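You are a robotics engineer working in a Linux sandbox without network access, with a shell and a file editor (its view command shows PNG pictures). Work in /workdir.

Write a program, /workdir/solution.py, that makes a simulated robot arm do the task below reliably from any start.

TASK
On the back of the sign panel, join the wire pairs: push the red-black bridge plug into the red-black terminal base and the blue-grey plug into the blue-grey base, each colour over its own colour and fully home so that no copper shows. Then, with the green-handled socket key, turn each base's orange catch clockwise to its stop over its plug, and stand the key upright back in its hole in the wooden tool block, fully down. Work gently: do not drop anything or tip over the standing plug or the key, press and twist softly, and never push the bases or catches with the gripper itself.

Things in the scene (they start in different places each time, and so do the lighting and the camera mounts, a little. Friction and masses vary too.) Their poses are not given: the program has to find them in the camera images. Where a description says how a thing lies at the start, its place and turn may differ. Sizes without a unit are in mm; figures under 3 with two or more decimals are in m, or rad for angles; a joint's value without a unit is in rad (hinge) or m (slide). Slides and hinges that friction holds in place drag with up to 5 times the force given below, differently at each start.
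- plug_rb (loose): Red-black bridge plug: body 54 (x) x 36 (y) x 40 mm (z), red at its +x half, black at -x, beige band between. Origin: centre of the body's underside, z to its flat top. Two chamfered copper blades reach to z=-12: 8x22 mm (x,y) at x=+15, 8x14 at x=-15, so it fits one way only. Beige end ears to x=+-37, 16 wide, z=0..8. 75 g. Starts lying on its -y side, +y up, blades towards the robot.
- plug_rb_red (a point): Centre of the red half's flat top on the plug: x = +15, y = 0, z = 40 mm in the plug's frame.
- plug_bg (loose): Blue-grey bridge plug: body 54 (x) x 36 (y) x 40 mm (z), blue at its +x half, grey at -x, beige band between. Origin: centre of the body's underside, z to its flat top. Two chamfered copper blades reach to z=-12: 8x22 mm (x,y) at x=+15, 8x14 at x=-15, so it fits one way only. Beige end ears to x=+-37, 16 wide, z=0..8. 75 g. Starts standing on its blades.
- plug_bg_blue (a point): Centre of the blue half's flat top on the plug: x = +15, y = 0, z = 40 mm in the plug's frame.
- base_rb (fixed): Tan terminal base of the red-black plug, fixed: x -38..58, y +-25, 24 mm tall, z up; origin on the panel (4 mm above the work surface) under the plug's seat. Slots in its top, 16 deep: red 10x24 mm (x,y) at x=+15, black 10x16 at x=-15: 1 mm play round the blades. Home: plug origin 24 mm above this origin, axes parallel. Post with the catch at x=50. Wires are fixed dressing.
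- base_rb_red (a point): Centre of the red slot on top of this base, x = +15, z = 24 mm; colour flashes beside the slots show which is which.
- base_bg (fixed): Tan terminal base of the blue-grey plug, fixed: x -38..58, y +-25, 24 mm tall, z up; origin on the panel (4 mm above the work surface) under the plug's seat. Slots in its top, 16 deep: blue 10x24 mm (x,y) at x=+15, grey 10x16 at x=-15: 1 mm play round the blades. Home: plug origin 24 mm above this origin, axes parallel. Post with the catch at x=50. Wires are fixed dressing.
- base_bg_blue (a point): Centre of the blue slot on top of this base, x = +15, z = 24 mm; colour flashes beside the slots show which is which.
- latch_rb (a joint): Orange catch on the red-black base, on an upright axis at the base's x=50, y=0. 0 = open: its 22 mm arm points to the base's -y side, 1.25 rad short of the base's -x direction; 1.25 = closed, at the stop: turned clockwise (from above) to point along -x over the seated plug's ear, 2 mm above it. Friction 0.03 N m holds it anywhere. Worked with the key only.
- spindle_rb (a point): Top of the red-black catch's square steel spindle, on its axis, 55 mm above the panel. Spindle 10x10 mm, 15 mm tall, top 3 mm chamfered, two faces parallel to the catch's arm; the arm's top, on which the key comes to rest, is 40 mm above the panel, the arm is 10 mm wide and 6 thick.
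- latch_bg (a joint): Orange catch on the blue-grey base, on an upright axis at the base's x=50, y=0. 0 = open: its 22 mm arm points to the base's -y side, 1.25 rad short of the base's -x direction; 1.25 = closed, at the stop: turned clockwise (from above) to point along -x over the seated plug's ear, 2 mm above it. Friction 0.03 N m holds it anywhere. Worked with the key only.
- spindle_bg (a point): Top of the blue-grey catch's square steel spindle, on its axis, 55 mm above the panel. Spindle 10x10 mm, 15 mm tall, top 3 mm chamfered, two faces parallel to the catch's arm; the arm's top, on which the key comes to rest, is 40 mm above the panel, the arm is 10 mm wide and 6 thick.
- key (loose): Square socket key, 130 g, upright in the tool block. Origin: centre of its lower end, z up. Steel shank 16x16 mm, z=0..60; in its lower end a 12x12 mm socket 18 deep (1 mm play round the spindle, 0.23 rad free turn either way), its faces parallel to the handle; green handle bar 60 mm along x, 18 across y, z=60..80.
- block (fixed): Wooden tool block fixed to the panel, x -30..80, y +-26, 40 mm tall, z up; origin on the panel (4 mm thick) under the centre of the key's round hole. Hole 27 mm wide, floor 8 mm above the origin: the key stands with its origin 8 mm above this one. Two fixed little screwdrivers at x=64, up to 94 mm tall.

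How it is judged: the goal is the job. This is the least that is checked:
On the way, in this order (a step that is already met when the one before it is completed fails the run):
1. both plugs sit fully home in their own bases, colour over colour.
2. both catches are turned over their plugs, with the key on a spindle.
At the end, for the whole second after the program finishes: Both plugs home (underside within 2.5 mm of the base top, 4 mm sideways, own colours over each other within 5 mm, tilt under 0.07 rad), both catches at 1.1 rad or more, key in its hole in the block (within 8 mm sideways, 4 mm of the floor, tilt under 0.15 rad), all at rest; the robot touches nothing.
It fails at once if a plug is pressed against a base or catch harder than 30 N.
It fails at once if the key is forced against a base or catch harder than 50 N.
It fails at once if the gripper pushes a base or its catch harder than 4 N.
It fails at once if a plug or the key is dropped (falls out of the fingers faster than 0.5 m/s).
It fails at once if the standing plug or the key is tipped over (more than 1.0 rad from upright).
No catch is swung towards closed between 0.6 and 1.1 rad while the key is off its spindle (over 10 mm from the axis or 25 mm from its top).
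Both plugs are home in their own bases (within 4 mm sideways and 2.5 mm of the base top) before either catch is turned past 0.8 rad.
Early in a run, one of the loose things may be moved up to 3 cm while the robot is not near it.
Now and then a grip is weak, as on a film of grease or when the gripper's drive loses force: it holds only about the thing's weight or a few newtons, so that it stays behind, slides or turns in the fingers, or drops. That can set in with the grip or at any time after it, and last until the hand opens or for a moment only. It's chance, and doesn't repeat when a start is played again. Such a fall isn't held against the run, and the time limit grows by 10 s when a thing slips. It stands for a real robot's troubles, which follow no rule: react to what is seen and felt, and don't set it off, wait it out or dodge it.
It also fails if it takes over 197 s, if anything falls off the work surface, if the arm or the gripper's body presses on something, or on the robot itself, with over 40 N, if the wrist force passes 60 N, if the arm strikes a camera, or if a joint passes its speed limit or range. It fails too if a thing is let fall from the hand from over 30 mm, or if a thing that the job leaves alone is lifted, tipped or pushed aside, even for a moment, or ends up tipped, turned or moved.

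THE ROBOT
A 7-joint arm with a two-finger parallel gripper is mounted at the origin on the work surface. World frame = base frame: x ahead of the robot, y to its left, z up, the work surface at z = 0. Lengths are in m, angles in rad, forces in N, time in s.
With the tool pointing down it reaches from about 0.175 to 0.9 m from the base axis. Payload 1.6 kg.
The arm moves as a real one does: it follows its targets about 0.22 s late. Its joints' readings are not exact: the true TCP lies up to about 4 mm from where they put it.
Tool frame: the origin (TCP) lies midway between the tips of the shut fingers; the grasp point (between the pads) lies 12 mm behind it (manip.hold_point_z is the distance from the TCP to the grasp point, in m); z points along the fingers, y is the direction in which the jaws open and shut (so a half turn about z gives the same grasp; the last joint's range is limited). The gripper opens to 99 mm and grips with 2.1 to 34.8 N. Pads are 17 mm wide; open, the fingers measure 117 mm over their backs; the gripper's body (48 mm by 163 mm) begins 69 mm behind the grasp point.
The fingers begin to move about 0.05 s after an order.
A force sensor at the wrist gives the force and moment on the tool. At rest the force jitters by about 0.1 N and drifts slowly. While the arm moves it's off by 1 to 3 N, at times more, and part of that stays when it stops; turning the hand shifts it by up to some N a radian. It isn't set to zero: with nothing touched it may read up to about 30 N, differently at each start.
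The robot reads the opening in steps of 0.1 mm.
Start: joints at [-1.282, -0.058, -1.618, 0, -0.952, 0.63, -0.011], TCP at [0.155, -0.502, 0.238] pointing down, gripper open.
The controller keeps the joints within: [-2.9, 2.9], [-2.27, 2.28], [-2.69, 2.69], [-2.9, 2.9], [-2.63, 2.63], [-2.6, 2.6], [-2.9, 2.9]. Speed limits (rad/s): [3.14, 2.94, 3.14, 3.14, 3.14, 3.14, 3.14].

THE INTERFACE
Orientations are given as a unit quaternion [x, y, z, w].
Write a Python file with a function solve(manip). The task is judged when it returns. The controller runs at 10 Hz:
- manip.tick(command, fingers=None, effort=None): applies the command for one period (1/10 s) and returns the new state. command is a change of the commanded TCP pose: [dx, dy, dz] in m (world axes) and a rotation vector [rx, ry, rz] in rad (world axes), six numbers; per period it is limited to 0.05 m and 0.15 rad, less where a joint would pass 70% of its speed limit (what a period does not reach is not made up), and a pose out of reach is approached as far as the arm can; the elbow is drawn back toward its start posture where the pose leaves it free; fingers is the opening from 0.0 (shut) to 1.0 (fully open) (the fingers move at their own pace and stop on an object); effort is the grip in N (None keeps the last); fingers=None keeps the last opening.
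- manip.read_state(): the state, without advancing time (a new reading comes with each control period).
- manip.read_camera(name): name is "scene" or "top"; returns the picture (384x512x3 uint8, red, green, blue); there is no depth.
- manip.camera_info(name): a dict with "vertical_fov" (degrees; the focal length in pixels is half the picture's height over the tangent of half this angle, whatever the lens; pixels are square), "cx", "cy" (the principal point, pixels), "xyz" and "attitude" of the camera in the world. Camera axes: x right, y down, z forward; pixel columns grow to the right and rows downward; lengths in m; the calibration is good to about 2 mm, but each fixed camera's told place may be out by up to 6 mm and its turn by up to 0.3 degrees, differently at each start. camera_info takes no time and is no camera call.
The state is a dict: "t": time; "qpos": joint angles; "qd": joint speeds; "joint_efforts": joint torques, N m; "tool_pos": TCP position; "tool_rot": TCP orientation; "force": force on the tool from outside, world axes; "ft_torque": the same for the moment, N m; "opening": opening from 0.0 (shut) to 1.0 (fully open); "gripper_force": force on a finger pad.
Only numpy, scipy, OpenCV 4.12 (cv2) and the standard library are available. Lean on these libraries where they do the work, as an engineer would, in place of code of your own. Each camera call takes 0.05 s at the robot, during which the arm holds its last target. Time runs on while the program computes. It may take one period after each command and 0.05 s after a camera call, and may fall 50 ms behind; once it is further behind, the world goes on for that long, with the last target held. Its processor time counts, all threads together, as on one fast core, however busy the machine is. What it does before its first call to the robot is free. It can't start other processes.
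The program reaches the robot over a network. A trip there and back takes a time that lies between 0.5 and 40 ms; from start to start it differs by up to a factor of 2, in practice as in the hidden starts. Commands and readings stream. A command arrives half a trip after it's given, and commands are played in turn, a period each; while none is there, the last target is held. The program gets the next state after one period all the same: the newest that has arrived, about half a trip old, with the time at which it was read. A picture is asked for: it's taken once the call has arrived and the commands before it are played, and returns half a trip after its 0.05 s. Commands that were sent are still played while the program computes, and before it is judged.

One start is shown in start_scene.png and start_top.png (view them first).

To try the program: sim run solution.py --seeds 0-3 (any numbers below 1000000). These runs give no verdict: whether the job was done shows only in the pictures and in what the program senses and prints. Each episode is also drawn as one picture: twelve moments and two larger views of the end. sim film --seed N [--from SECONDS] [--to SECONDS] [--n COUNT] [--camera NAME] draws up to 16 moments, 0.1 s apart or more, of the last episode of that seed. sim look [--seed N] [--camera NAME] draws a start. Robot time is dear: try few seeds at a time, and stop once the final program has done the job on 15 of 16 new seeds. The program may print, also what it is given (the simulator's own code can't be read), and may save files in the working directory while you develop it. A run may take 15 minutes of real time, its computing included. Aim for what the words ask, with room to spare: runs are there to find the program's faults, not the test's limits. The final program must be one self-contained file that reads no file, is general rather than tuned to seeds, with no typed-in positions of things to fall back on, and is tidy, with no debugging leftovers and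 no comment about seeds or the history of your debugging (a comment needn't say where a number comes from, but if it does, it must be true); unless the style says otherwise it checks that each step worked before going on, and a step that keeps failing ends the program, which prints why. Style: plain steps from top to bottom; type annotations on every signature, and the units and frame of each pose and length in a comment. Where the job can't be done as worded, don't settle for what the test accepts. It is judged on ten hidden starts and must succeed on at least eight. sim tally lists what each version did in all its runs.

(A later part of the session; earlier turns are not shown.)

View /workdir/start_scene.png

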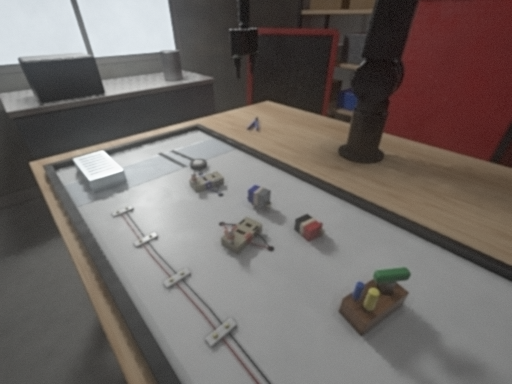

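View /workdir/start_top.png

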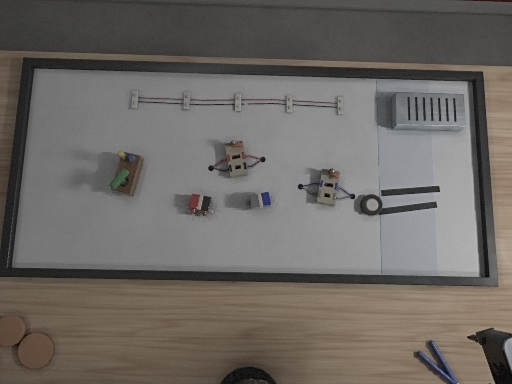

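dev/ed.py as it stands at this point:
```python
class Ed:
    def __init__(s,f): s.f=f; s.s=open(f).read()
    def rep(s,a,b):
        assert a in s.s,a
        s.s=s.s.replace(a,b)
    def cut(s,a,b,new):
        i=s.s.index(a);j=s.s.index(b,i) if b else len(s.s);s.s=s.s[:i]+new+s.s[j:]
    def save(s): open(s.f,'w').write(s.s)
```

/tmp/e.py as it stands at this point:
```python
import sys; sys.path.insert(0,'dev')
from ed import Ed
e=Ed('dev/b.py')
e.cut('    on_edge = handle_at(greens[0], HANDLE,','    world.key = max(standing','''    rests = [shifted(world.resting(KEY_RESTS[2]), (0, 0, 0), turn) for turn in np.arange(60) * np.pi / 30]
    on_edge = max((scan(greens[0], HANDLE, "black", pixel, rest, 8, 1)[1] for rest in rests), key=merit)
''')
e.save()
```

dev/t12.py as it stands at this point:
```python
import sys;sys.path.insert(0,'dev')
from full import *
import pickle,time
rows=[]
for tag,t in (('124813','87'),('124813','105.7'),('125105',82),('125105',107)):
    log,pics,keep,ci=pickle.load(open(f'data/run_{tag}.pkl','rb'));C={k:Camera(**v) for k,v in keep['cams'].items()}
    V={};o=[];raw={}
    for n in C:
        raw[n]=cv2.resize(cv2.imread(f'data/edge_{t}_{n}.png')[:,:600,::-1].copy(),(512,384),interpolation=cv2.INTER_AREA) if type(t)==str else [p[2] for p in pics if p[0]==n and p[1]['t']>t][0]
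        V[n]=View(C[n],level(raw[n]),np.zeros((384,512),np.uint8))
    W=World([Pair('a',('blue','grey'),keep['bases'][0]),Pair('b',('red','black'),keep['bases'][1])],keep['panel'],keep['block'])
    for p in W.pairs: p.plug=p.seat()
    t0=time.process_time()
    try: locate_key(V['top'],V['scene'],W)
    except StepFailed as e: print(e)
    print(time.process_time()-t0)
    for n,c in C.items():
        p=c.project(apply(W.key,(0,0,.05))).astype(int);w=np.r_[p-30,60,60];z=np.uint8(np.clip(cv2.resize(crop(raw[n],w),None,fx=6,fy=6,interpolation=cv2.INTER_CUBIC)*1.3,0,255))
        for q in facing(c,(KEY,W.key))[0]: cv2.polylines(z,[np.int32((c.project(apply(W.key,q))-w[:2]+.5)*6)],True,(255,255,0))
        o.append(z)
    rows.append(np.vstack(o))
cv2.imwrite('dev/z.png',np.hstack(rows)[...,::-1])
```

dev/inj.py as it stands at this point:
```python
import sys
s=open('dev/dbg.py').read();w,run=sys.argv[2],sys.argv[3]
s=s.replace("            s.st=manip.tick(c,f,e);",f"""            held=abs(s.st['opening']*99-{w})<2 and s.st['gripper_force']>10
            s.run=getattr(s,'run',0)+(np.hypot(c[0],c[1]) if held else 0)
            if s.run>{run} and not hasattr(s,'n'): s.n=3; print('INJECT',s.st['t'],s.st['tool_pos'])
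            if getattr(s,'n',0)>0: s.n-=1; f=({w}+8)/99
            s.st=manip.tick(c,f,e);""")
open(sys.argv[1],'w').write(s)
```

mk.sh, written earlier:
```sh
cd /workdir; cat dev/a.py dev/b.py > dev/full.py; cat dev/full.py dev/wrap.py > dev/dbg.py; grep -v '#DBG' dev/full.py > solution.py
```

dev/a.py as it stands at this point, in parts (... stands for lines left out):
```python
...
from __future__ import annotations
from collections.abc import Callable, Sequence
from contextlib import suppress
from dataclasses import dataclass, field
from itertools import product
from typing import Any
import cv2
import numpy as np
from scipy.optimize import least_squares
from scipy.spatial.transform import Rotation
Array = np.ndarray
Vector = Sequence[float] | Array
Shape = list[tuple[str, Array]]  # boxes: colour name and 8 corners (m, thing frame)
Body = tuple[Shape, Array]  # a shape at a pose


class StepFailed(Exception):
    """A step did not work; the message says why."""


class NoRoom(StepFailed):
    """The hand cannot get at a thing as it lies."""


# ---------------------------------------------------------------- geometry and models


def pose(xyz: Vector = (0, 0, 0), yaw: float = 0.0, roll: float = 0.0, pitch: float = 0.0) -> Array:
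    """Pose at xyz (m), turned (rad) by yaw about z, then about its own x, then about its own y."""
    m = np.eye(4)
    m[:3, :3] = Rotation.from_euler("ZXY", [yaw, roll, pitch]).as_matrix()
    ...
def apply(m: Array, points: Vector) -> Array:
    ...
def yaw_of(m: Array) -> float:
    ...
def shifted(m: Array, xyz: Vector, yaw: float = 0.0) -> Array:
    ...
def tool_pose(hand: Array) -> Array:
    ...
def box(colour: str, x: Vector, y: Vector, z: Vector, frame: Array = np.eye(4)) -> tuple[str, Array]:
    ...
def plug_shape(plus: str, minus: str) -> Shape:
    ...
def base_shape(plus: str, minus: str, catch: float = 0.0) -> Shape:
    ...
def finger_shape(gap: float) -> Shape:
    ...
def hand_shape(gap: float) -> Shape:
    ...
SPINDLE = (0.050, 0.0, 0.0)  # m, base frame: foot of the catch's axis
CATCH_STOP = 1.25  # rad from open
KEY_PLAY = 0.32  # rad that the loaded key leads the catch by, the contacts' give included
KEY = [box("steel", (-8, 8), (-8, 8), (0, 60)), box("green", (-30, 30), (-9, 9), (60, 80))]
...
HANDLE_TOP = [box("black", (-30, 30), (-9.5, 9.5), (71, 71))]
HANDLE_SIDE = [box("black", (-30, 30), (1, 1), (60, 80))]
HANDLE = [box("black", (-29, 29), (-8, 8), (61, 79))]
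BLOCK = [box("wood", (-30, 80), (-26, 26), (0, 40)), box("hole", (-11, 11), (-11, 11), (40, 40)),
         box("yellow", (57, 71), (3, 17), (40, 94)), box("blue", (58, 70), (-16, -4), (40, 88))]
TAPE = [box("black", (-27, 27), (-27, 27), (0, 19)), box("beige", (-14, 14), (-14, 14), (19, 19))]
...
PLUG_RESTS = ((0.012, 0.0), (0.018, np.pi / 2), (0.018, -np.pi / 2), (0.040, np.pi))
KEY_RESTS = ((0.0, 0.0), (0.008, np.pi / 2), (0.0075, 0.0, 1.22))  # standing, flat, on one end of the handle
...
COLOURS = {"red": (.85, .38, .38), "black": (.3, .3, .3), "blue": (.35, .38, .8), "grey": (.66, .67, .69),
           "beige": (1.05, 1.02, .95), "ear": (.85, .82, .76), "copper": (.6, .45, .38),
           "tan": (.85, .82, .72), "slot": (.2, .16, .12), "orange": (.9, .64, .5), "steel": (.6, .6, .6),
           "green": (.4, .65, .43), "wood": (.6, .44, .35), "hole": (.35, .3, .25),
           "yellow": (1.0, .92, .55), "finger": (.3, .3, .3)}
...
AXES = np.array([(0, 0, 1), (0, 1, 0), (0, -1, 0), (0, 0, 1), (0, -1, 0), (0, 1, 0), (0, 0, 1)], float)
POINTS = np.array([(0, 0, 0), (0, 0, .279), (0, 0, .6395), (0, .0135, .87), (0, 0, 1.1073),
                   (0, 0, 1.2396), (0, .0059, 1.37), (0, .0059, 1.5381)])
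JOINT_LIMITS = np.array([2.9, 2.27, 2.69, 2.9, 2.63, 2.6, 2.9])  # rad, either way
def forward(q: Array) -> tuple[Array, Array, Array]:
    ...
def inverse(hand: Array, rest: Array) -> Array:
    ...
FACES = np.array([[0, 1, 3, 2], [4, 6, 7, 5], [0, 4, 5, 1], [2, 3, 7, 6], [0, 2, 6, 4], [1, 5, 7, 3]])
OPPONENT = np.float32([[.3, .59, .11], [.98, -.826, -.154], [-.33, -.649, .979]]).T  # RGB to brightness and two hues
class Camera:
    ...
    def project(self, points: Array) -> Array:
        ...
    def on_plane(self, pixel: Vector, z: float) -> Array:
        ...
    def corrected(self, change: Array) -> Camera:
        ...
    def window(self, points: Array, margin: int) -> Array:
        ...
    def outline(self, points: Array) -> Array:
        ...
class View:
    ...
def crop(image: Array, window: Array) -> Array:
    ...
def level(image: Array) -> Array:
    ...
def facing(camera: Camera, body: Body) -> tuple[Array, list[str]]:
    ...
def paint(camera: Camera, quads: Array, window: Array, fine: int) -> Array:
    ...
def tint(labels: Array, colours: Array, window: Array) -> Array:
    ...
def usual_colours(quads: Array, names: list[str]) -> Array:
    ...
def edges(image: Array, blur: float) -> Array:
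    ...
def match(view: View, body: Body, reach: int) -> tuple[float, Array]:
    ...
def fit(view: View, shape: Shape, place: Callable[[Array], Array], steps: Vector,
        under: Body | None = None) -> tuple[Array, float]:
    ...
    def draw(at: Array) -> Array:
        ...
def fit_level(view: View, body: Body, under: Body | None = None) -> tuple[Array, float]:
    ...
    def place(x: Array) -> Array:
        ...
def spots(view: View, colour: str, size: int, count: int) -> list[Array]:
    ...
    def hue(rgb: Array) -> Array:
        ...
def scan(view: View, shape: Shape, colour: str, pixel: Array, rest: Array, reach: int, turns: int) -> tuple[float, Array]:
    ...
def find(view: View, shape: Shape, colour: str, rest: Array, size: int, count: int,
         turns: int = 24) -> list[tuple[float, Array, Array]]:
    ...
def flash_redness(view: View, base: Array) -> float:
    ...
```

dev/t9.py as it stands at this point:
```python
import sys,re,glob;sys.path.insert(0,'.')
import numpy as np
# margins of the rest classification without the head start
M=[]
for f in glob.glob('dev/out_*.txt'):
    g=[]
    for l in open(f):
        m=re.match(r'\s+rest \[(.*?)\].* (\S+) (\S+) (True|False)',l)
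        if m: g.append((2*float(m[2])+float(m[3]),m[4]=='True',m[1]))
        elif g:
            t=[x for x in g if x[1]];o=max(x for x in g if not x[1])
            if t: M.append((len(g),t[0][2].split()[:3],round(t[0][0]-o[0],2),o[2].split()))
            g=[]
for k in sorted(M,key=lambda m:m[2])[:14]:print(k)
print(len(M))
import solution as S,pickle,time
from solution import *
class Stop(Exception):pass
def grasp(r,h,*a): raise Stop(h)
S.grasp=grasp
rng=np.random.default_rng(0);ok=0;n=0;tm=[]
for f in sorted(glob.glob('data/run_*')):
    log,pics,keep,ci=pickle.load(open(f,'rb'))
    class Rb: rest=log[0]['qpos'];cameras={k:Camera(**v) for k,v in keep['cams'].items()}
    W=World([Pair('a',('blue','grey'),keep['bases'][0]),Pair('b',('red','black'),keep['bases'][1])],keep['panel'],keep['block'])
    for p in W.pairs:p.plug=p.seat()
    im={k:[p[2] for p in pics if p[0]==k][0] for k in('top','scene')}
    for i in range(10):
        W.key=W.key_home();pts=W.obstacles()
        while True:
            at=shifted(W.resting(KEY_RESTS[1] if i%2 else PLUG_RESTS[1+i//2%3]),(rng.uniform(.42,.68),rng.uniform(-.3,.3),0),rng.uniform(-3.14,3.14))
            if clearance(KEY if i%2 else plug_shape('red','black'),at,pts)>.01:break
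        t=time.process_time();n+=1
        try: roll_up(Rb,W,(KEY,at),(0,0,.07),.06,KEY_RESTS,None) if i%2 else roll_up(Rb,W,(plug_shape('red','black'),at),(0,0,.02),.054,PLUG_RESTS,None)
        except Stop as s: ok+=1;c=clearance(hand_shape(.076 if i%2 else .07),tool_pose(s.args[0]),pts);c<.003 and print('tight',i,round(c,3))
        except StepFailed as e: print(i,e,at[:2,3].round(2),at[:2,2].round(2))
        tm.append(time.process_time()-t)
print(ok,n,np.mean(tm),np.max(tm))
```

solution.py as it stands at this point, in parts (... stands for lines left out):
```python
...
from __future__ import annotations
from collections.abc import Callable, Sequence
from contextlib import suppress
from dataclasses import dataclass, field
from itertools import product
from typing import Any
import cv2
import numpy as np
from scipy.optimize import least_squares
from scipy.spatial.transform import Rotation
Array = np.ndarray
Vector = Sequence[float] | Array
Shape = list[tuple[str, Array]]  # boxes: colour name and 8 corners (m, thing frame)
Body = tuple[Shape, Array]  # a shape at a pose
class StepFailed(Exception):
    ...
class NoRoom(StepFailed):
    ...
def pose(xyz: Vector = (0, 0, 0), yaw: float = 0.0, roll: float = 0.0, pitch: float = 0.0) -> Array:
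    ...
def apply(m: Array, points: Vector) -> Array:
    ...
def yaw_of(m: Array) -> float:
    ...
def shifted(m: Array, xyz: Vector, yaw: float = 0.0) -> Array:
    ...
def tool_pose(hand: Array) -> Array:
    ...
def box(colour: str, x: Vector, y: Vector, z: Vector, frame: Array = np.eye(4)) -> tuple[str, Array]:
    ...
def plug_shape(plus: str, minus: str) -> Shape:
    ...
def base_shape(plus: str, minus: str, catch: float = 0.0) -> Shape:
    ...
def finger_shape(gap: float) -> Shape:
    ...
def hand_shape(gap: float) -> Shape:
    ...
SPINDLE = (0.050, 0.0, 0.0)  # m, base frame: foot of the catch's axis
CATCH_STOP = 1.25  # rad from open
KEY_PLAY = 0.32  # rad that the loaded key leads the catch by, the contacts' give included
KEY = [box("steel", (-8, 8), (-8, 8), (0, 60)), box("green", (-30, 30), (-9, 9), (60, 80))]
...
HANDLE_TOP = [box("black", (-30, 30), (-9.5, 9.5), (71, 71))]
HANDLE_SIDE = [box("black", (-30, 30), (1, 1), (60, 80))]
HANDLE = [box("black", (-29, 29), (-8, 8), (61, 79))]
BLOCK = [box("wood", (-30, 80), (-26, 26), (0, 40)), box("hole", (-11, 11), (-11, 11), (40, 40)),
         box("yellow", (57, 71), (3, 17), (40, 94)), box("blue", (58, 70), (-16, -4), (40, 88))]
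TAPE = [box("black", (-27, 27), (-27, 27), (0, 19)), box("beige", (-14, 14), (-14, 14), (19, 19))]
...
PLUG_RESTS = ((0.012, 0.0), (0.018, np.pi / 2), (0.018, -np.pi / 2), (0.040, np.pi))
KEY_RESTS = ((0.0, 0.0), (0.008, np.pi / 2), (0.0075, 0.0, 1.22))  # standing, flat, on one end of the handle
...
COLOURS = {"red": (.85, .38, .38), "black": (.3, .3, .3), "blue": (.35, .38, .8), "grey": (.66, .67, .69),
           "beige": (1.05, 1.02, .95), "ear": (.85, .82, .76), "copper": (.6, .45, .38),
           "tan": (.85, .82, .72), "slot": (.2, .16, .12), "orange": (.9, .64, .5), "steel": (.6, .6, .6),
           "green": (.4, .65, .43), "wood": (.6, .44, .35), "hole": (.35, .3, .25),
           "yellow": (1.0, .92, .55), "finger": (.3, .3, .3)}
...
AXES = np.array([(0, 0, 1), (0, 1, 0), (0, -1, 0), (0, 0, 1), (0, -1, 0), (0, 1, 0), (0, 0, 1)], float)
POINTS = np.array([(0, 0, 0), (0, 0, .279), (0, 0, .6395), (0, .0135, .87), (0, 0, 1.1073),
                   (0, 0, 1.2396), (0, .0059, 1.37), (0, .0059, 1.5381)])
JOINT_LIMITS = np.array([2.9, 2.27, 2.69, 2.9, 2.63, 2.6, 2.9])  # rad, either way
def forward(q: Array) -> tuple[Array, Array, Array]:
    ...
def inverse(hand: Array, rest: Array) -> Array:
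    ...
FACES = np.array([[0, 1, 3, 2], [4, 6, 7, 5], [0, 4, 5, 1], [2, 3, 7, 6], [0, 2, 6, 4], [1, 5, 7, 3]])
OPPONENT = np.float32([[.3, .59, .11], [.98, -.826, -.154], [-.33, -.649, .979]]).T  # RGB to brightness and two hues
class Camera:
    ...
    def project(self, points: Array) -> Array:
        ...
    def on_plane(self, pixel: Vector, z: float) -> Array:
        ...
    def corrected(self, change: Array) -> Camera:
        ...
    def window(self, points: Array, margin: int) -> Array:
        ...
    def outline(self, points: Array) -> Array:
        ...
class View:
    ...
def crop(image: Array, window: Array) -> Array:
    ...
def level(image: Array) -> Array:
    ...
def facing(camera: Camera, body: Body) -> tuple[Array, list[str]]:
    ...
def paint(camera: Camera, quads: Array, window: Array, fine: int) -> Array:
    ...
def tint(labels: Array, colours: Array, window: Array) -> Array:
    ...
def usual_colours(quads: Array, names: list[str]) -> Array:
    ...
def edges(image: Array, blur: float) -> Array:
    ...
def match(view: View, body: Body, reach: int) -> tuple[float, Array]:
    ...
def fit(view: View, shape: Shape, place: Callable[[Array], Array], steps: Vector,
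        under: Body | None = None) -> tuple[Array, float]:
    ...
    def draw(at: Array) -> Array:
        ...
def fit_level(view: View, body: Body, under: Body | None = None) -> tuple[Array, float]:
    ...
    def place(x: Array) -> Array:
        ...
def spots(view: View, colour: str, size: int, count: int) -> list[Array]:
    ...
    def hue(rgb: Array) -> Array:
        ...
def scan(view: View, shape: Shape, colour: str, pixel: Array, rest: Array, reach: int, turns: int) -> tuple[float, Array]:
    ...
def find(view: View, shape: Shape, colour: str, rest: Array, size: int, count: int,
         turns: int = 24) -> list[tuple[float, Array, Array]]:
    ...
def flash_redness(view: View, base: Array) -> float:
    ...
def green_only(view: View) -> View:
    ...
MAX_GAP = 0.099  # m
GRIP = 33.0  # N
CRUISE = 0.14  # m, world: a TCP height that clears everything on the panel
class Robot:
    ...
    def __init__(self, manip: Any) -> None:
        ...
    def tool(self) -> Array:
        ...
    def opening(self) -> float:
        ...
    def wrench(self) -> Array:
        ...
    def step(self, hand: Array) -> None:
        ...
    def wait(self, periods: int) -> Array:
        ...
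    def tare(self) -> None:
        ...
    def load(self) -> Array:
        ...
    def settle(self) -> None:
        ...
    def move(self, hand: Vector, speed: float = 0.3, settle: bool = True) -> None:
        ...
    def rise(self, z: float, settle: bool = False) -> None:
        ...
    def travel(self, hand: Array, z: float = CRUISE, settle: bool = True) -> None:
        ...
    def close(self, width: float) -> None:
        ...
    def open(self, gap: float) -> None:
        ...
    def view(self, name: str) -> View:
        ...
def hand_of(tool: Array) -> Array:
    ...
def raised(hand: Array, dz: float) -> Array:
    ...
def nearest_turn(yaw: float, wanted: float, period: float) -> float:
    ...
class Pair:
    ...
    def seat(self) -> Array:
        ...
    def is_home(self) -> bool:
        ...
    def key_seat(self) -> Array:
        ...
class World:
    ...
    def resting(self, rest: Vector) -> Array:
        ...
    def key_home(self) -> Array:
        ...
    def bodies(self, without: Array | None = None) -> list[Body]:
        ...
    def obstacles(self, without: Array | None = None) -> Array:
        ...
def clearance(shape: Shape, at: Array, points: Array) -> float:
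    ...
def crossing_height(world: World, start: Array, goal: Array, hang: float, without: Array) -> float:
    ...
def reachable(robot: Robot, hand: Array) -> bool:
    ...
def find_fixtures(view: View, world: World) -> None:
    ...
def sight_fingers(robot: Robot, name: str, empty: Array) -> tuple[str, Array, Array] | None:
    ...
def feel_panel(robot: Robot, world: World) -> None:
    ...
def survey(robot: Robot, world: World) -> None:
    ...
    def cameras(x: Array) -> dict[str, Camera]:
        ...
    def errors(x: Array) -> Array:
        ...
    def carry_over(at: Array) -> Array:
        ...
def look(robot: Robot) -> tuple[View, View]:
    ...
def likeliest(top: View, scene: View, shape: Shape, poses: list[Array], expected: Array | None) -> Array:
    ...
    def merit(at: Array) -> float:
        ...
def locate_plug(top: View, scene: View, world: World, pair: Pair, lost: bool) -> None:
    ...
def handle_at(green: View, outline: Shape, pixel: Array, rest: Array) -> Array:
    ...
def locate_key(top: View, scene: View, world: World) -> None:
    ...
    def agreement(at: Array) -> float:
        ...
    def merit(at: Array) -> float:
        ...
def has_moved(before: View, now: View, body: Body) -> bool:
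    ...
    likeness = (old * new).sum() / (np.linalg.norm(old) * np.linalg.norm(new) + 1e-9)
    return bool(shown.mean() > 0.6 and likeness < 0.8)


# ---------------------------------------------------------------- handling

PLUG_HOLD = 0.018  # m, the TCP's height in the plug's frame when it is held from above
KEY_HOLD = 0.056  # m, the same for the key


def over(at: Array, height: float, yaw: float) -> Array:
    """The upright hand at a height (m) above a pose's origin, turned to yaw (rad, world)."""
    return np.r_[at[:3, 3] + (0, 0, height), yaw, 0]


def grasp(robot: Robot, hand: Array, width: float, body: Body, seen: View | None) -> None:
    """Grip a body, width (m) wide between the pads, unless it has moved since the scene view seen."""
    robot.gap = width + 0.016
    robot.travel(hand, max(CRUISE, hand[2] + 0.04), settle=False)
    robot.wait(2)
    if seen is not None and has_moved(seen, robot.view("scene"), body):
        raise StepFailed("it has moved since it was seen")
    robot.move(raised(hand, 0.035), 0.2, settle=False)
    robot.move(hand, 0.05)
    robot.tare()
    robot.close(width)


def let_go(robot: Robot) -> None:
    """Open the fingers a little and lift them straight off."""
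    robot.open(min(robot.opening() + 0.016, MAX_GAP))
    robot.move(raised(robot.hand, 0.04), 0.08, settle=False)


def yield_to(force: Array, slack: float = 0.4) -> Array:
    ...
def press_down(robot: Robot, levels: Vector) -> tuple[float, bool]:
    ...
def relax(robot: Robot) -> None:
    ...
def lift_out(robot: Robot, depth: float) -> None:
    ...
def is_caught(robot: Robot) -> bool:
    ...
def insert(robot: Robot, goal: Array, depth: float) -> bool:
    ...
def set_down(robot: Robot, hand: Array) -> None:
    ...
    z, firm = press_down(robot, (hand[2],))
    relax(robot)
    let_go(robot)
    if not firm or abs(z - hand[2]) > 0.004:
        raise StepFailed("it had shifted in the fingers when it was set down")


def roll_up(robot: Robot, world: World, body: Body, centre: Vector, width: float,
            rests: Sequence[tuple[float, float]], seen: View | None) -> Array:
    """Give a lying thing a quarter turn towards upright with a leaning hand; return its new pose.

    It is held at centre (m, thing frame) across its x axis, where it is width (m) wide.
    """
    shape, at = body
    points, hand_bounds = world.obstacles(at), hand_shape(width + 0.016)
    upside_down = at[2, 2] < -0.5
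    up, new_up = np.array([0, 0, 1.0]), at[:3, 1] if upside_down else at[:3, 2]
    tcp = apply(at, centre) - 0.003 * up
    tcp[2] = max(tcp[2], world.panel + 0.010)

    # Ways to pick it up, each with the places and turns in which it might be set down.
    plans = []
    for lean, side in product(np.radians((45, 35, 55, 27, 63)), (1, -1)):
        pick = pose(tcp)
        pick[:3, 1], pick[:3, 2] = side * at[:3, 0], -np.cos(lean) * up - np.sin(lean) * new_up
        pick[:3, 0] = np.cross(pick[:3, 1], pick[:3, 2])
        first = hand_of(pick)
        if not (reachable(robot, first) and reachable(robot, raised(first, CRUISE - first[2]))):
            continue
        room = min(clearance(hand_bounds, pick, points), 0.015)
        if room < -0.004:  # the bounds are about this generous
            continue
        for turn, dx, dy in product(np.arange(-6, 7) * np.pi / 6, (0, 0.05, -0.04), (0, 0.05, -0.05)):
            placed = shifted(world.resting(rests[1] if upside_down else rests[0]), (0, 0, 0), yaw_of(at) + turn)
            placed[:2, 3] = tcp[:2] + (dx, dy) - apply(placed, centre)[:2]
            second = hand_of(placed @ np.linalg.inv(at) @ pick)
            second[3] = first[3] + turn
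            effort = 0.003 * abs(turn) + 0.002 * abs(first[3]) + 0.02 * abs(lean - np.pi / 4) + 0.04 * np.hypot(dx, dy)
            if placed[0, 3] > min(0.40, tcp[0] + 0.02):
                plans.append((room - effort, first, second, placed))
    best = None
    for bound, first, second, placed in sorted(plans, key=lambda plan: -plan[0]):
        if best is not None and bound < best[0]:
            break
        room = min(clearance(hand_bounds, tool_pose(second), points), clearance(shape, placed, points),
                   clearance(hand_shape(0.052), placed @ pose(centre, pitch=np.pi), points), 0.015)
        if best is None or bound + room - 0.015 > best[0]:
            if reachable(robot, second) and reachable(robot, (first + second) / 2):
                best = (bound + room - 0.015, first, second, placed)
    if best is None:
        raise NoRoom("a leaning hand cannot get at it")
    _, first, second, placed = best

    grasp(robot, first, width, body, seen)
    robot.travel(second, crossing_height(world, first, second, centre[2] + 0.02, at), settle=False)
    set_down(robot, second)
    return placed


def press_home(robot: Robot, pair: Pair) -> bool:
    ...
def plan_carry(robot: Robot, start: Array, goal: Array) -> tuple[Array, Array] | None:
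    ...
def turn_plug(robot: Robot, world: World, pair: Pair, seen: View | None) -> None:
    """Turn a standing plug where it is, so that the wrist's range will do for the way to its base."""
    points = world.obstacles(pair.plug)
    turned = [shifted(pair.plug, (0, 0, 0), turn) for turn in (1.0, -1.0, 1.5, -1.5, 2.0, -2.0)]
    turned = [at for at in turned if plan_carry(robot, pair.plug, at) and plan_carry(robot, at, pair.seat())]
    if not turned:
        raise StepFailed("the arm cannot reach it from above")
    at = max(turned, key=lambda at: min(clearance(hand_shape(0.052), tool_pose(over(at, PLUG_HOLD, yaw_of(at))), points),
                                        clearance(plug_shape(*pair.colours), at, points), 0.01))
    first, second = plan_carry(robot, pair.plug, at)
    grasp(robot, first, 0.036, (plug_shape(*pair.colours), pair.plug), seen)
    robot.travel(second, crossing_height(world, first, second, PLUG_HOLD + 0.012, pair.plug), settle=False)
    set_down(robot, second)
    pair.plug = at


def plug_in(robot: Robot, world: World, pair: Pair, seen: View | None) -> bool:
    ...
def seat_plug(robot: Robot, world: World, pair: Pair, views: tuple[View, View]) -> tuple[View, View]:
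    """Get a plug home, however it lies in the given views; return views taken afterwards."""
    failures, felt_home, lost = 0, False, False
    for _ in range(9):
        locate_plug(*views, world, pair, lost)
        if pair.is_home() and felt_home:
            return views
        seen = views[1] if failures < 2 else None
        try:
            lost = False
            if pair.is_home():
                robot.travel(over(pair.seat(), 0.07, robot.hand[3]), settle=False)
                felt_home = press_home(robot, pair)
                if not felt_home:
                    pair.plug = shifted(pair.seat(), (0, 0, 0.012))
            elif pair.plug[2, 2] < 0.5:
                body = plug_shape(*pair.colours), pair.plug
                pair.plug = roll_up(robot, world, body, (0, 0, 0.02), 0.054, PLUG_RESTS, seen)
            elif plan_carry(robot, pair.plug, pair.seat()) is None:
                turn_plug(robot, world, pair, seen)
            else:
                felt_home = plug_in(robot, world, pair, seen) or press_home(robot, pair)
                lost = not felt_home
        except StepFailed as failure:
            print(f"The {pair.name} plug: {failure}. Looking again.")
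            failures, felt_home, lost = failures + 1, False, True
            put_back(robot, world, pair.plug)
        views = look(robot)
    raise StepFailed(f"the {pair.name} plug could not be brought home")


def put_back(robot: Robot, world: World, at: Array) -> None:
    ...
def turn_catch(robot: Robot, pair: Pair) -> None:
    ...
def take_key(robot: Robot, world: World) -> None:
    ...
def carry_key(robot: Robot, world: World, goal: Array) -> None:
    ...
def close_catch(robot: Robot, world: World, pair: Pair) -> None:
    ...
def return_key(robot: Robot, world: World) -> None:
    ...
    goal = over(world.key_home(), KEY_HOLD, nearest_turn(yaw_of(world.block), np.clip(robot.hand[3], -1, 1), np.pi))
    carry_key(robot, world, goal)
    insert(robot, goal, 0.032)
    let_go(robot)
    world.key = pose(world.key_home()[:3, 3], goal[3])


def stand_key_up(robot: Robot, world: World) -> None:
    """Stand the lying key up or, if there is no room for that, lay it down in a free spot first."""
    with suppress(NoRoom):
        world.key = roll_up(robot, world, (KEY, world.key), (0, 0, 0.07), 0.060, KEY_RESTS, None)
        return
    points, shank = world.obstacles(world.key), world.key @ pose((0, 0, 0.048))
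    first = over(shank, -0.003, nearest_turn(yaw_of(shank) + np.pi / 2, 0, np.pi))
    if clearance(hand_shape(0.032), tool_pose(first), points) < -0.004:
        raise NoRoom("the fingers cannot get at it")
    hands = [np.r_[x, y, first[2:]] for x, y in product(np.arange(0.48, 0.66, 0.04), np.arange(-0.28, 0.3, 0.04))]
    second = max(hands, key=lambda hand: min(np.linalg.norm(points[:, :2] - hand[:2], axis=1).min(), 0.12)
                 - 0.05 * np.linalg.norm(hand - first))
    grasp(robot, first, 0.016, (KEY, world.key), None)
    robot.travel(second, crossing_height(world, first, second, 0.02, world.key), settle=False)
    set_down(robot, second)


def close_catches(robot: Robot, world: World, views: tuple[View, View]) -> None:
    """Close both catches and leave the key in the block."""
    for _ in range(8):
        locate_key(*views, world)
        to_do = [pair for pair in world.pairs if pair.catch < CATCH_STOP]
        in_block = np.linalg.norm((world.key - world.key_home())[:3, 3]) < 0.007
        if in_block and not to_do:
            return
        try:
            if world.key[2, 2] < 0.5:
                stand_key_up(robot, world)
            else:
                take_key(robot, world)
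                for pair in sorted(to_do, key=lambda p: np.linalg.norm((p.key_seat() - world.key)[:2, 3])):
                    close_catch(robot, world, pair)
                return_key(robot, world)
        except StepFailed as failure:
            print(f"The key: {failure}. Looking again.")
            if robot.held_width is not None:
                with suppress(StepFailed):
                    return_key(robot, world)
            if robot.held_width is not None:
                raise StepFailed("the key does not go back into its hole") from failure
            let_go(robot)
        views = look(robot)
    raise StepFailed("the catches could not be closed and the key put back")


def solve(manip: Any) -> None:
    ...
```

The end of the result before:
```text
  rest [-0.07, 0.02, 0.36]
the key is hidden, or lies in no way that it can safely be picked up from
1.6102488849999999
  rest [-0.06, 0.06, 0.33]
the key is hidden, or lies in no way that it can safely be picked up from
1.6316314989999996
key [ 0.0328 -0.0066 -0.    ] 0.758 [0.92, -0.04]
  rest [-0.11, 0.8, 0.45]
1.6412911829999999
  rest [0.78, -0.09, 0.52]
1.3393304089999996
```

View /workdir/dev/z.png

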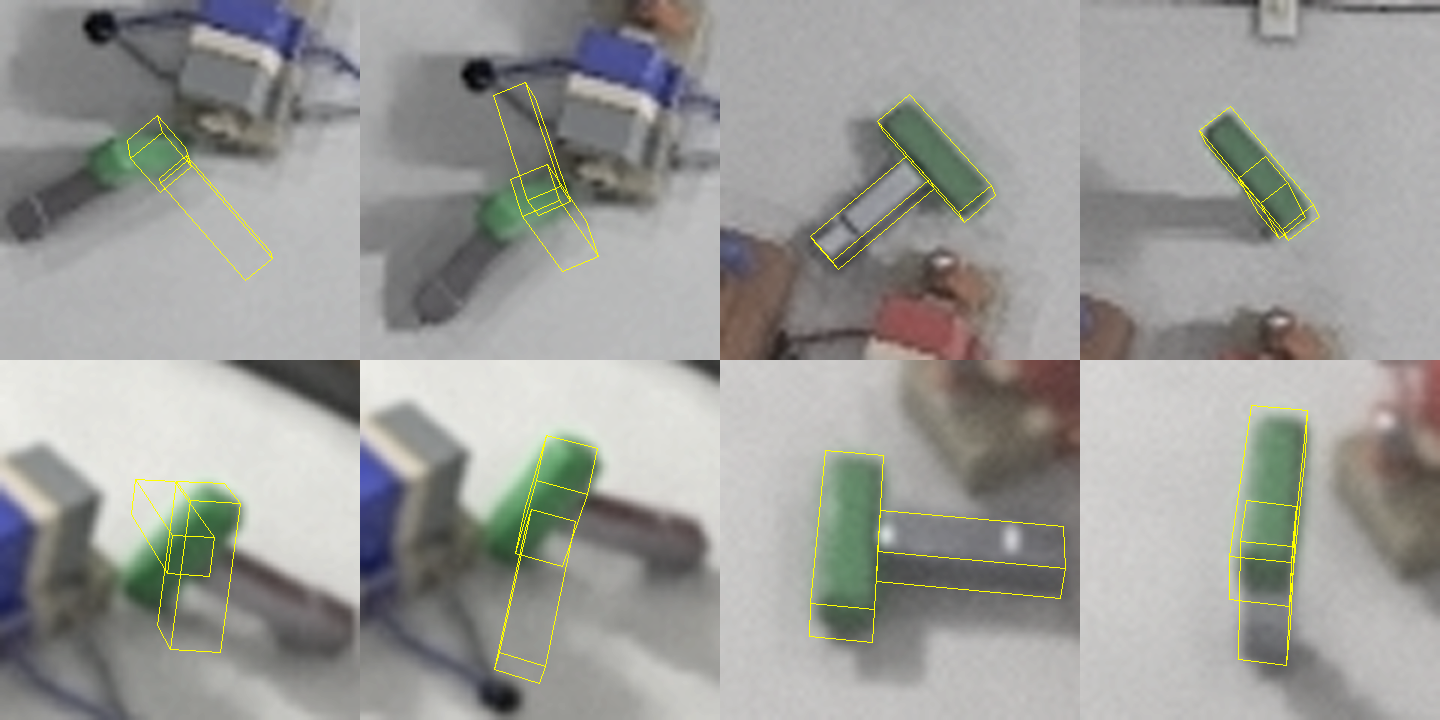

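```bash
cd /workdir && cat > /tmp/t.py <<'EOF'
import sys;sys.path.insert(0,'dev')
from full import *
import pickle
log,pics,keep,ci=pickle.load(open('data/run_124813.pkl','rb'));C={k:Camera(**v) for k,v in keep['cams'].items()}
o=[]
for n,c in C.items():
    raw=cv2.resize(cv2.imread(f'data/edge_87_{n}.png')[:,:600,::-1].copy(),(512,384),interpolation=cv2.INTER_AREA)
    g=green_only(View(c,level(raw),None)).image
    p=c.project(np.array([.49,.28,.03])).astype(int);w=np.r_[p-35,70,70];print(n,w)
    z=cv2.resize(crop(raw,w),None,fx=10,fy=10,interpolation=cv2.INTER_CUBIC)
    sh=base_shape('blue','grey');b=keep['bases'][0]
    for q in facing(c,(sh,b))[0]: cv2.polylines(z,[np.int32((c.project(apply(b,q))-w[:2]+.5)*10)],True,(255,255,0))
    o.append(np.vstack([z,np.uint8(np.clip(cv2.resize(crop(g,w),None,fx=10,fy=10)*150,0,255))]))
cv2.imwrite('dev/z.png',np.hstack(o)[...,::-1])
EOF
python3 /tmp/t.py
```

View /workdir/dev/z.png

```text
top [129 173  70  70]
scene [334 211  70  70]
```

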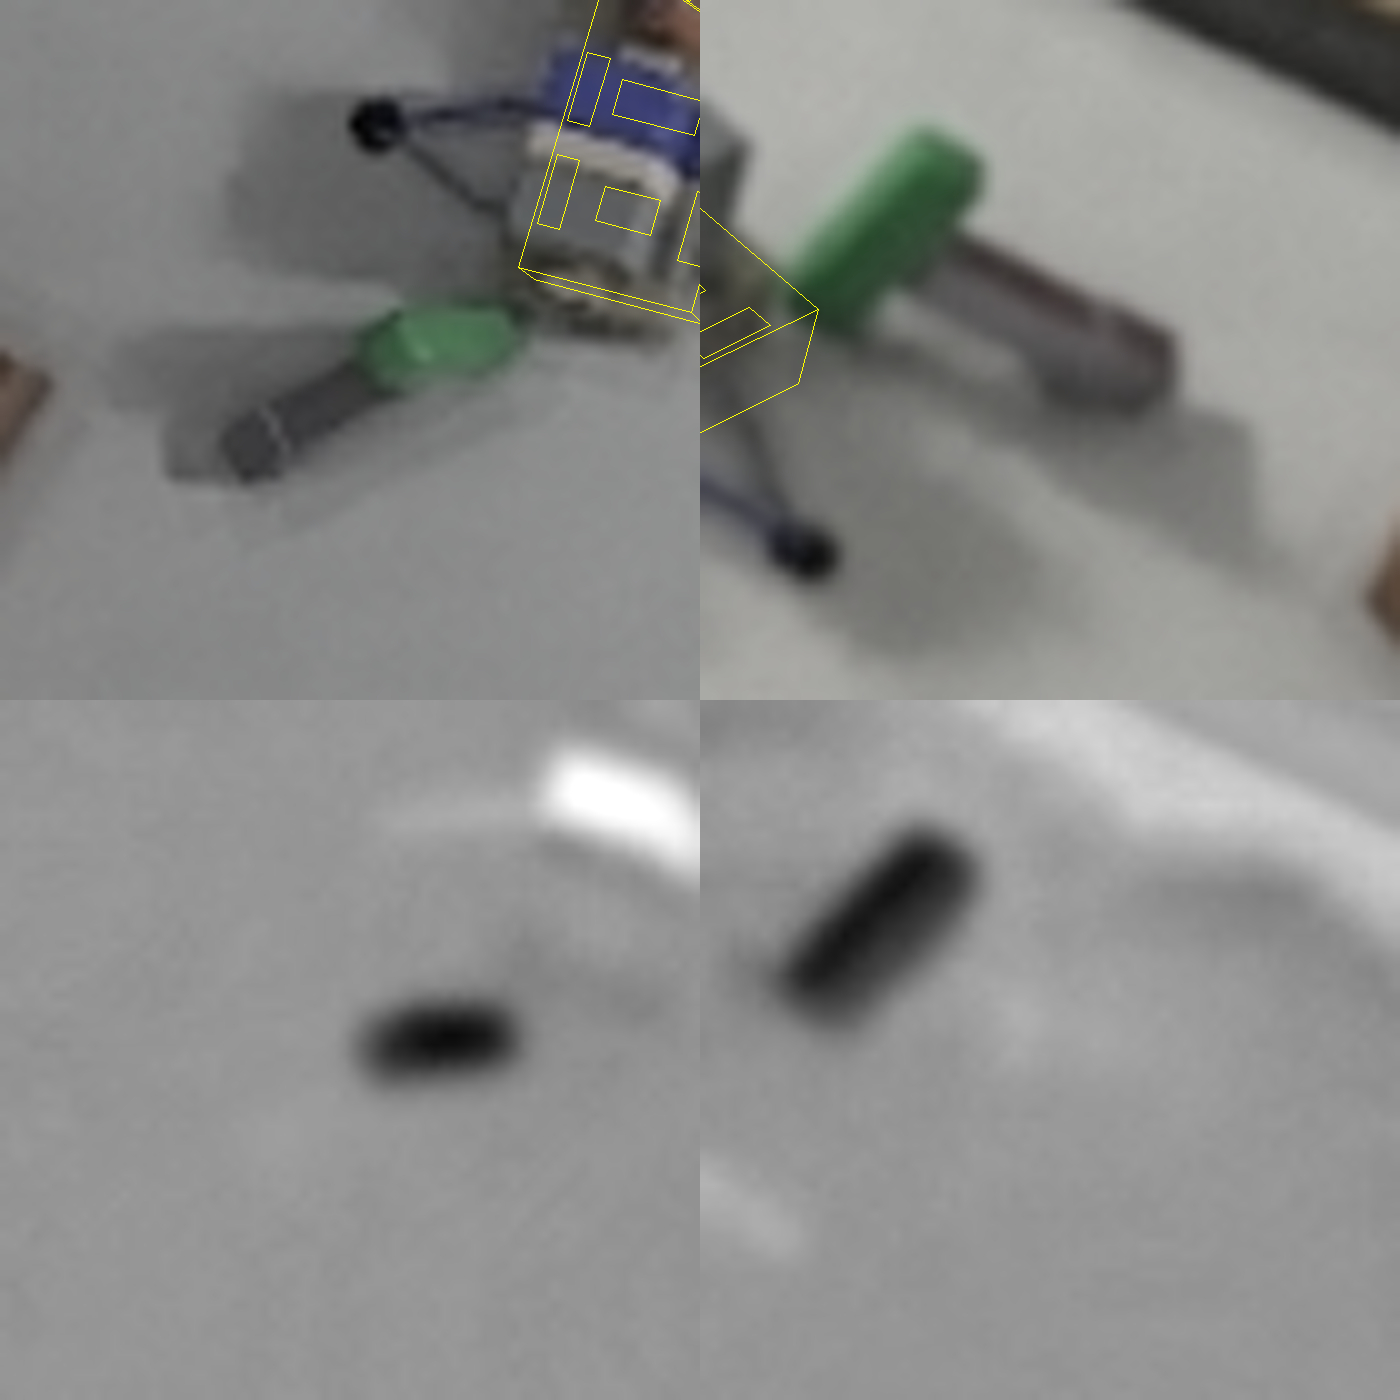

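```bash
cd /workdir && cat > /tmp/e.py <<'EOF'
import sys; sys.path.insert(0,'dev')
from ed import Ed
e=Ed('dev/t12.py')
e.rep("        V[n]=View","""        if type(t)==str:
            ref=[p[2] for p in pics if p[0]==n][-1];sift=cv2.SIFT_create();(k1,d1),(k2,d2)=[sift.detectAndCompute(cv2.resize(i,None,fx=2,fy=2),None) for i in(raw[n],ref)]
            m=cv2.BFMatcher(crossCheck=True).match(d1,d2);H,inl=cv2.findHomography(np.float32([k1[x.queryIdx].pt for x in m])/2,np.float32([k2[x.trainIdx].pt for x in m])/2,cv2.RANSAC,.7);raw[n]=cv2.warpPerspective(raw[n],H,(512,384),flags=cv2.INTER_CUBIC)
        V[n]=View""")
e.save()
EOF
python3 /tmp/e.py; python3 dev/t12.py
```

View /workdir/dev/z.png

```text
  rest [-0.1, 0.26, 0.85]
1.4001202679999998
  rest [-0.14, -0.01, 0.82]
1.6555973359999996
key [ 0.0328 -0.0066 -0.    ] 0.758 [0.92, -0.04]
  rest [-0.11, 0.8, 0.45]
1.8682503910000001
  rest [0.78, -0.09, 0.52]
1.4433935350000002
```

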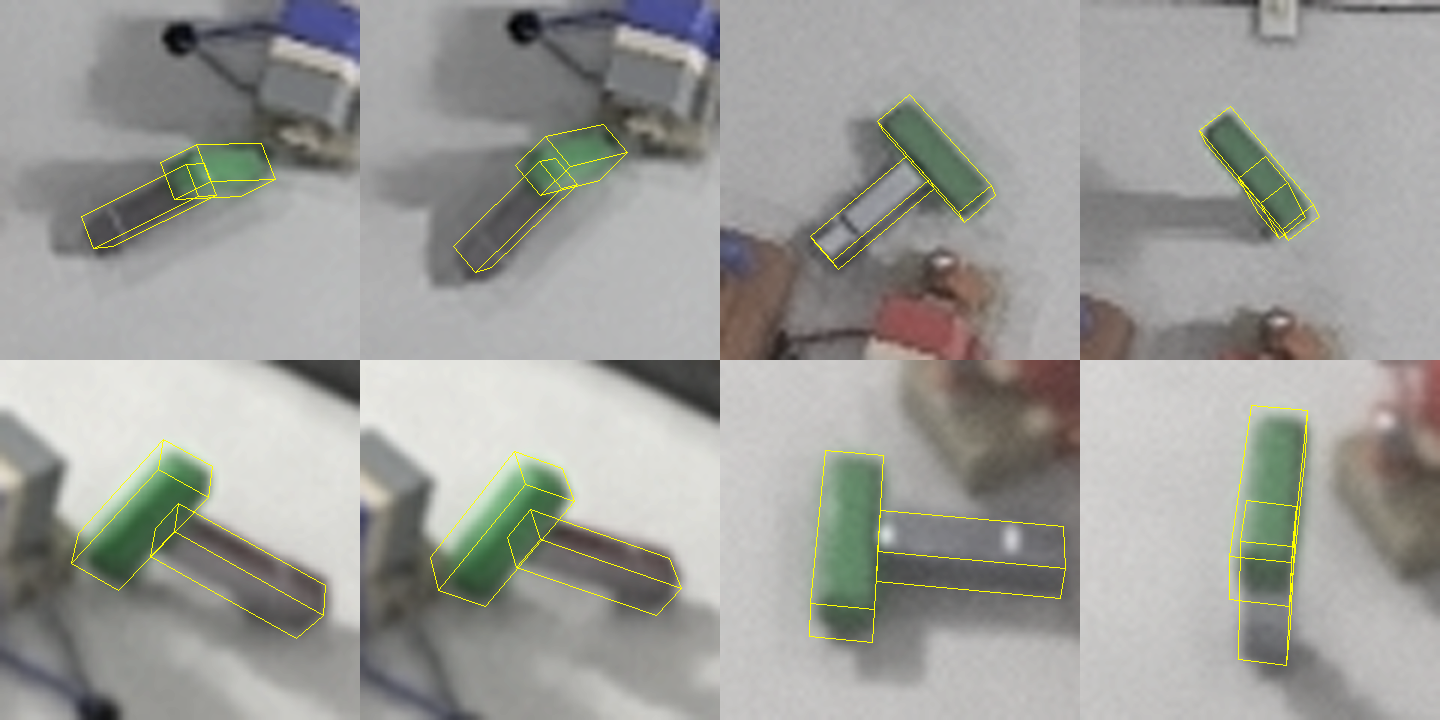

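```bash
cd /workdir && cat > /tmp/e.py <<'EOF'
import sys; sys.path.insert(0,'dev')
from ed import Ed
e=Ed('dev/a.py')
e.rep('''

class NoRoom(StepFailed):
    """The hand cannot get at a thing as it lies."""
''','')
e.save()
e=Ed('dev/b.py')
e.cut('def stand_key_up(','def close_catches(','')
e.rep('''                stand_key_up(robot, world)
''','''                flat = abs(world.key[2, 0]) < 0.5
                holds = ((0.070, 0.060 if flat else 0.018), (0.048, 0.017))  # by the handle, or by the shank
                world.key = roll_up(robot, world, (KEY, world.key), holds, KEY_RESTS, None)
''')
e.rep('roll_up(robot, world, body, (0, 0, 0.02), 0.054, PLUG_RESTS, seen)','roll_up(robot, world, body, [(0.020, 0.054)], PLUG_RESTS, seen)')
e.cut('def roll_up(','    # Ways to pick it up','''def has_room(world: World, hand: Array, gap: float, points: Array) -> bool:
    """Whether a hand, open by gap (m), keeps off the obstacle points (m, world) that are higher than the wires."""
    solid = points[points[:, 2] > world.panel + 0.011]
    return clearance(hand_shape(gap), tool_pose(hand), solid) > -0.003  # the hand's bounds are generous


def level_axis(at: Array) -> Array:
    """The x axis (world) of a lying thing's pose, or its y axis if the x axis is not level."""
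    return at[:3, 0] if abs(at[2, 0]) < 0.5 else at[:3, 1]


def move_clear(robot: Robot, world: World, body: Body, hold: Hold, seen: View | None) -> Array:
    """Carry a lying thing as it is to a free spot on the panel; return its new pose."""
    at, (height, width) = body[1], hold
    points, across = world.obstacles(at), level_axis(at)
    yaw = nearest_turn(np.arctan2(across[1], across[0]) + np.pi / 2, 0, np.pi)
    first = over(at @ pose((0, 0, height)), -0.004, yaw)
    if not (reachable(robot, first) and has_room(world, first, width + SPARE, points)):
        raise StepFailed("the fingers cannot get at it")
    hands = [np.r_[x, y, first[2:]] for x, y in product(np.arange(0.48, 0.66, 0.04), np.arange(-0.28, 0.3, 0.04))]
    second = max(hands, key=lambda hand: min(np.linalg.norm(points[:, :2] - hand[:2], axis=1).min(), 0.12)
                 - 0.05 * np.linalg.norm(hand - first))
    grasp(robot, first, width, body, seen)
    robot.travel(second, crossing_height(world, first, second, first[2] - world.panel, at), settle=False)
    set_down(robot, second)
    return shifted(at, (second - first)[:3])


def roll_up(robot: Robot, world: World, body: Body, holds: Sequence[Hold], rests: Sequence[Vector],
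            seen: View | None) -> Array:
    """Give a lying thing up to a quarter turn towards upright with a leaning hand; return its new pose.

    It is gripped at the first of the holds. If there is no room for that, it is only moved clear, by the last.
    """
    (shape, at), (height, width) = body, holds[0]
    centre, points, hand_bounds = (0, 0, height), world.obstacles(at), hand_shape(width + SPARE)
    upside_down = at[2, 2] < -0.5
    up, new_up = np.array([0, 0, 1.0]), (at[:3, 1] if upside_down else at[:3, 2]) * (1, 1, 0)
    new_up /= np.linalg.norm(new_up)
    tcp = apply(at, centre) - 0.003 * up
    tcp[2] = max(tcp[2], world.panel + 0.010)

''')
e.rep("side * at[:3, 0], -np.cos","side * level_axis(at), -np.cos")
e.rep('''        if not (reachable(robot, first) and reachable(robot, raised(first, CRUISE - first[2]))):
            continue
        room = min(clearance(hand_bounds, pick, points), 0.015)
        if room < -0.004:  # the bounds are about this generous
            continue
''','''        if not (reachable(robot, first) and reachable(robot, raised(first, CRUISE - first[2]))
                and has_room(world, first, width + SPARE, points)):
            continue
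        room = min(clearance(hand_bounds, pick, points), 0.015)
''')
e.rep('''        raise NoRoom("a leaning hand cannot get at it")''','''        return move_clear(robot, world, body, holds[-1], seen)''')
e.rep("centre[2] + 0.02, at)","height + 0.02, at)")
e.rep('''KEY_HOLD = 0.056  # m, the same for the key
''','''KEY_HOLD = 0.056  # m, the same for the key
SPARE = 0.016  # m that the fingers open beyond a thing's width
Hold = tuple[float, float]  # m: a place along a lying thing's z axis, and its width there across its level axis
''')
e.rep("robot.gap = width + 0.016","robot.gap = width + SPARE")
e.rep("robot.opening() + 0.016","robot.opening() + SPARE")
e.rep("hand_shape(0.052)","hand_shape(0.036 + SPARE)")
e.save()
EOF
python3 /tmp/e.py; sh dev/mk.sh; python3 dev/inj.py dev/drop_key.py 18 0.09; python3 dev/inj.py dev/drop_key2.py 18 0.16
sed -i 's/roll_up(Rb,W,(KEY,at),(0,0,.07),.06,/roll_up(Rb,W,(KEY,at),((.07,.06),(.048,.017)),/; s/at),(0,0,.02),.054,/at),[(.02,.054)],/' dev/t9.py; python3 dev/t9.py | tail -12
sim run dev/drop_key.py --seeds 3,6 > dev/out_dk2.txt;  grep -vE "^ *(turn|finger|tie|plans|-?[0-9]\.[0-9] +-?[0-9])" dev/out_dk2.txt | awk '/^seed|peaks/{p=0;print} /INJECT/{p=1} p' | grep -v "rest \[.*\] \["
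```

```text
(9, ['0.', '0.', '1.'], 0.02, ['0.', '-1.', '0.', '0.049'])
(9, ['0.', '0.', '1.'], 0.02, ['0.', '-1.', '0.', '0.049'])
(9, ['0.', '0.', '1.'], 0.02, ['0.', '1.', '0.', '0.049'])
(9, ['0.', '0.', '1.'], 0.03, ['0.', '-1.', '0.', '0.049'])
132
tight 6 -0.003
tight 4 0.003
tight 3 -0.002
tight 3 -0.002
tight 6 0.001
tight 4 0.001
130 130 0.08815821988461539 0.4755693809999997
seed 3: ran (179.21 s, 11.49 s of it while the program computed)
  peaks (forces smoothed over 0.04 s; joint_speed as a share of its limit): {'wrist_N': 7.19, 'joint_speed': 0.54}
    INJECT 94.575 [0.44339232 0.40803646 0.18064245]
    The key: it slipped in the fingers. Looking again.
      rest [-0.04, 0.01, 0.79]
    roll -0.0002 [ 0.505  0.254  0.035 -0.942 -0.471] [ 0.466  0.252  0.076 -0.942  0.749] 97.075
    set down True 0.0025 [-1.45  0.64  6.79 -0.55 -0.23 -0.1 ] 110.025
      rest [0.78, 0.16, 0.13]
    insert True [ 0.27 -0.07 14.26] [-0.93  0.25  7.75 -0.02  0.27 -0.01] 129.6917
    insert True [-2.18 -2.36  0.01] [-1.22 -0.1   7.67 -0.07  0.28  0.  ] 135.4917
    stop -0.014 drag 0.099 peak 0.135
    insert True [ 0.08 -1.71 -0.04] [-1.    0.09  5.67  0.01  0.26 -0.01] 154.2917
    stop -0.059 drag 0.124 peak 0.162
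    insert True [ 0.24 -0.07 -0.05] [-0.86 -0.98  7.62 -0.23  0.29  0.  ] 174.3917
    key [ 0.0011 -0.0004 -0.    ] 2.654 [0.97, 0.62]
    Done: both plugs are home, both catches are closed and the key is in its block.
seed 6: ran (162.76 s, 9.12 s of it while the program computed)
  peaks (forces smoothed over 0.04 s; joint_speed as a share of its limit): {'wrist_N': 6.98, 'joint_speed': 0.51}
    INJECT 80.1167 [0.47248875 0.33920693 0.18073556]
    The key: it slipped in the fingers. Looking again.
      rest [-0.03, -0.02, 0.73]
    roll 0.0135 [ 0.59   0.228  0.035 -0.733 -0.785] [ 0.592  0.226  0.076 -0.733  0.435] 82.7167
    set down True 0.0014 [-1.1  -0.49  4.35 -0.35 -0.02 -0.08] 94.0333
      rest [0.69, 0.18, 0.37]
    insert True [ 0.22 -0.1  14.59] [-1.05  0.14  8.32  0.03  0.28  0.  ] 114.35
    insert True [-1.85 -3.15  0.02] [-1.13 -0.25  6.78 -0.02  0.26  0.  ] 120.15
    stop -0.005 drag 0.052 peak 0.103
    insert True [-0.13 -0.9  -0.06] [-0.81  0.15  4.87  0.01  0.25 -0.01] 137.85
    stop -0.032 drag 0.122 peak 0.161
    insert True [ 0.06  0.03 -0.06] [-1.04 -0.87  7.88 -0.23  0.22 -0.01] 157.95
    key [ 0.0009 -0.0009 -0.    ] 0.142 [0.97, 0.84]
    Done: both plugs are home, both catches are closed and the key is in its block.
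seed 3 drawn, picture: /workdir/pics/film_54_3.png
seed 6 drawn, picture: /workdir/pics/film_54_6.png
```

```bash
cd /workdir && cat > /tmp/t.py <<'EOF'
import re,glob,numpy as np
M=[]
for f in ['dev/out_5,7,8,9.txt','dev/out_7,10,11,12.txt','dev/out_dk2.txt','dev/out_dk.txt','dev/out_dp.txt']:
    g=[]
    for l in open(f):
        m=re.match(r'\s+rest \[(.*?)\].* (\S+) (\S+) (True|False)',l)
        if m: g.append((2*float(m[2])+float(m[3])+.3*(m[4]=='True'),float(m[2]),float(m[3]),len(g)))
        elif g:
            if len(g)>3: M.append((len(g),)+max(g)[1:]+(np.median([x[0] for x in g]).round(2),))
            g=[]
for n in (4,9):
    a=np.array([m for m in M if m[0]==n]);print(n,len(a),'top',np.percentile(a[:,1],[0,10,50]),'scene',np.percentile(a[:,2],[0,10,50]),'sum',np.percentile(2*a[:,1]+a[:,2],[0,10,50]),'others',np.percentile(a[:,4],[10,50,90]))
EOF
python3 /tmp/t.py; awk 'length>120{print FILENAME": "FNR": "length}' solution.py; python3 -m pyflakes solution.py; wc -l solution.py
```

```text
4 53 top [0.76 0.77 0.82] scene [0.42 0.71 0.84] sum [2.08  2.322 2.44 ] others [1.782 2.04  2.378]
9 24 top [0.57  0.629 0.7  ] scene [0.45  0.636 0.85 ] sum [1.81  2.033 2.225] others [1.75  1.895 2.04 ]
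solution.py: 360: 122
solution.py: 1092: 129
1263 solution.py
```

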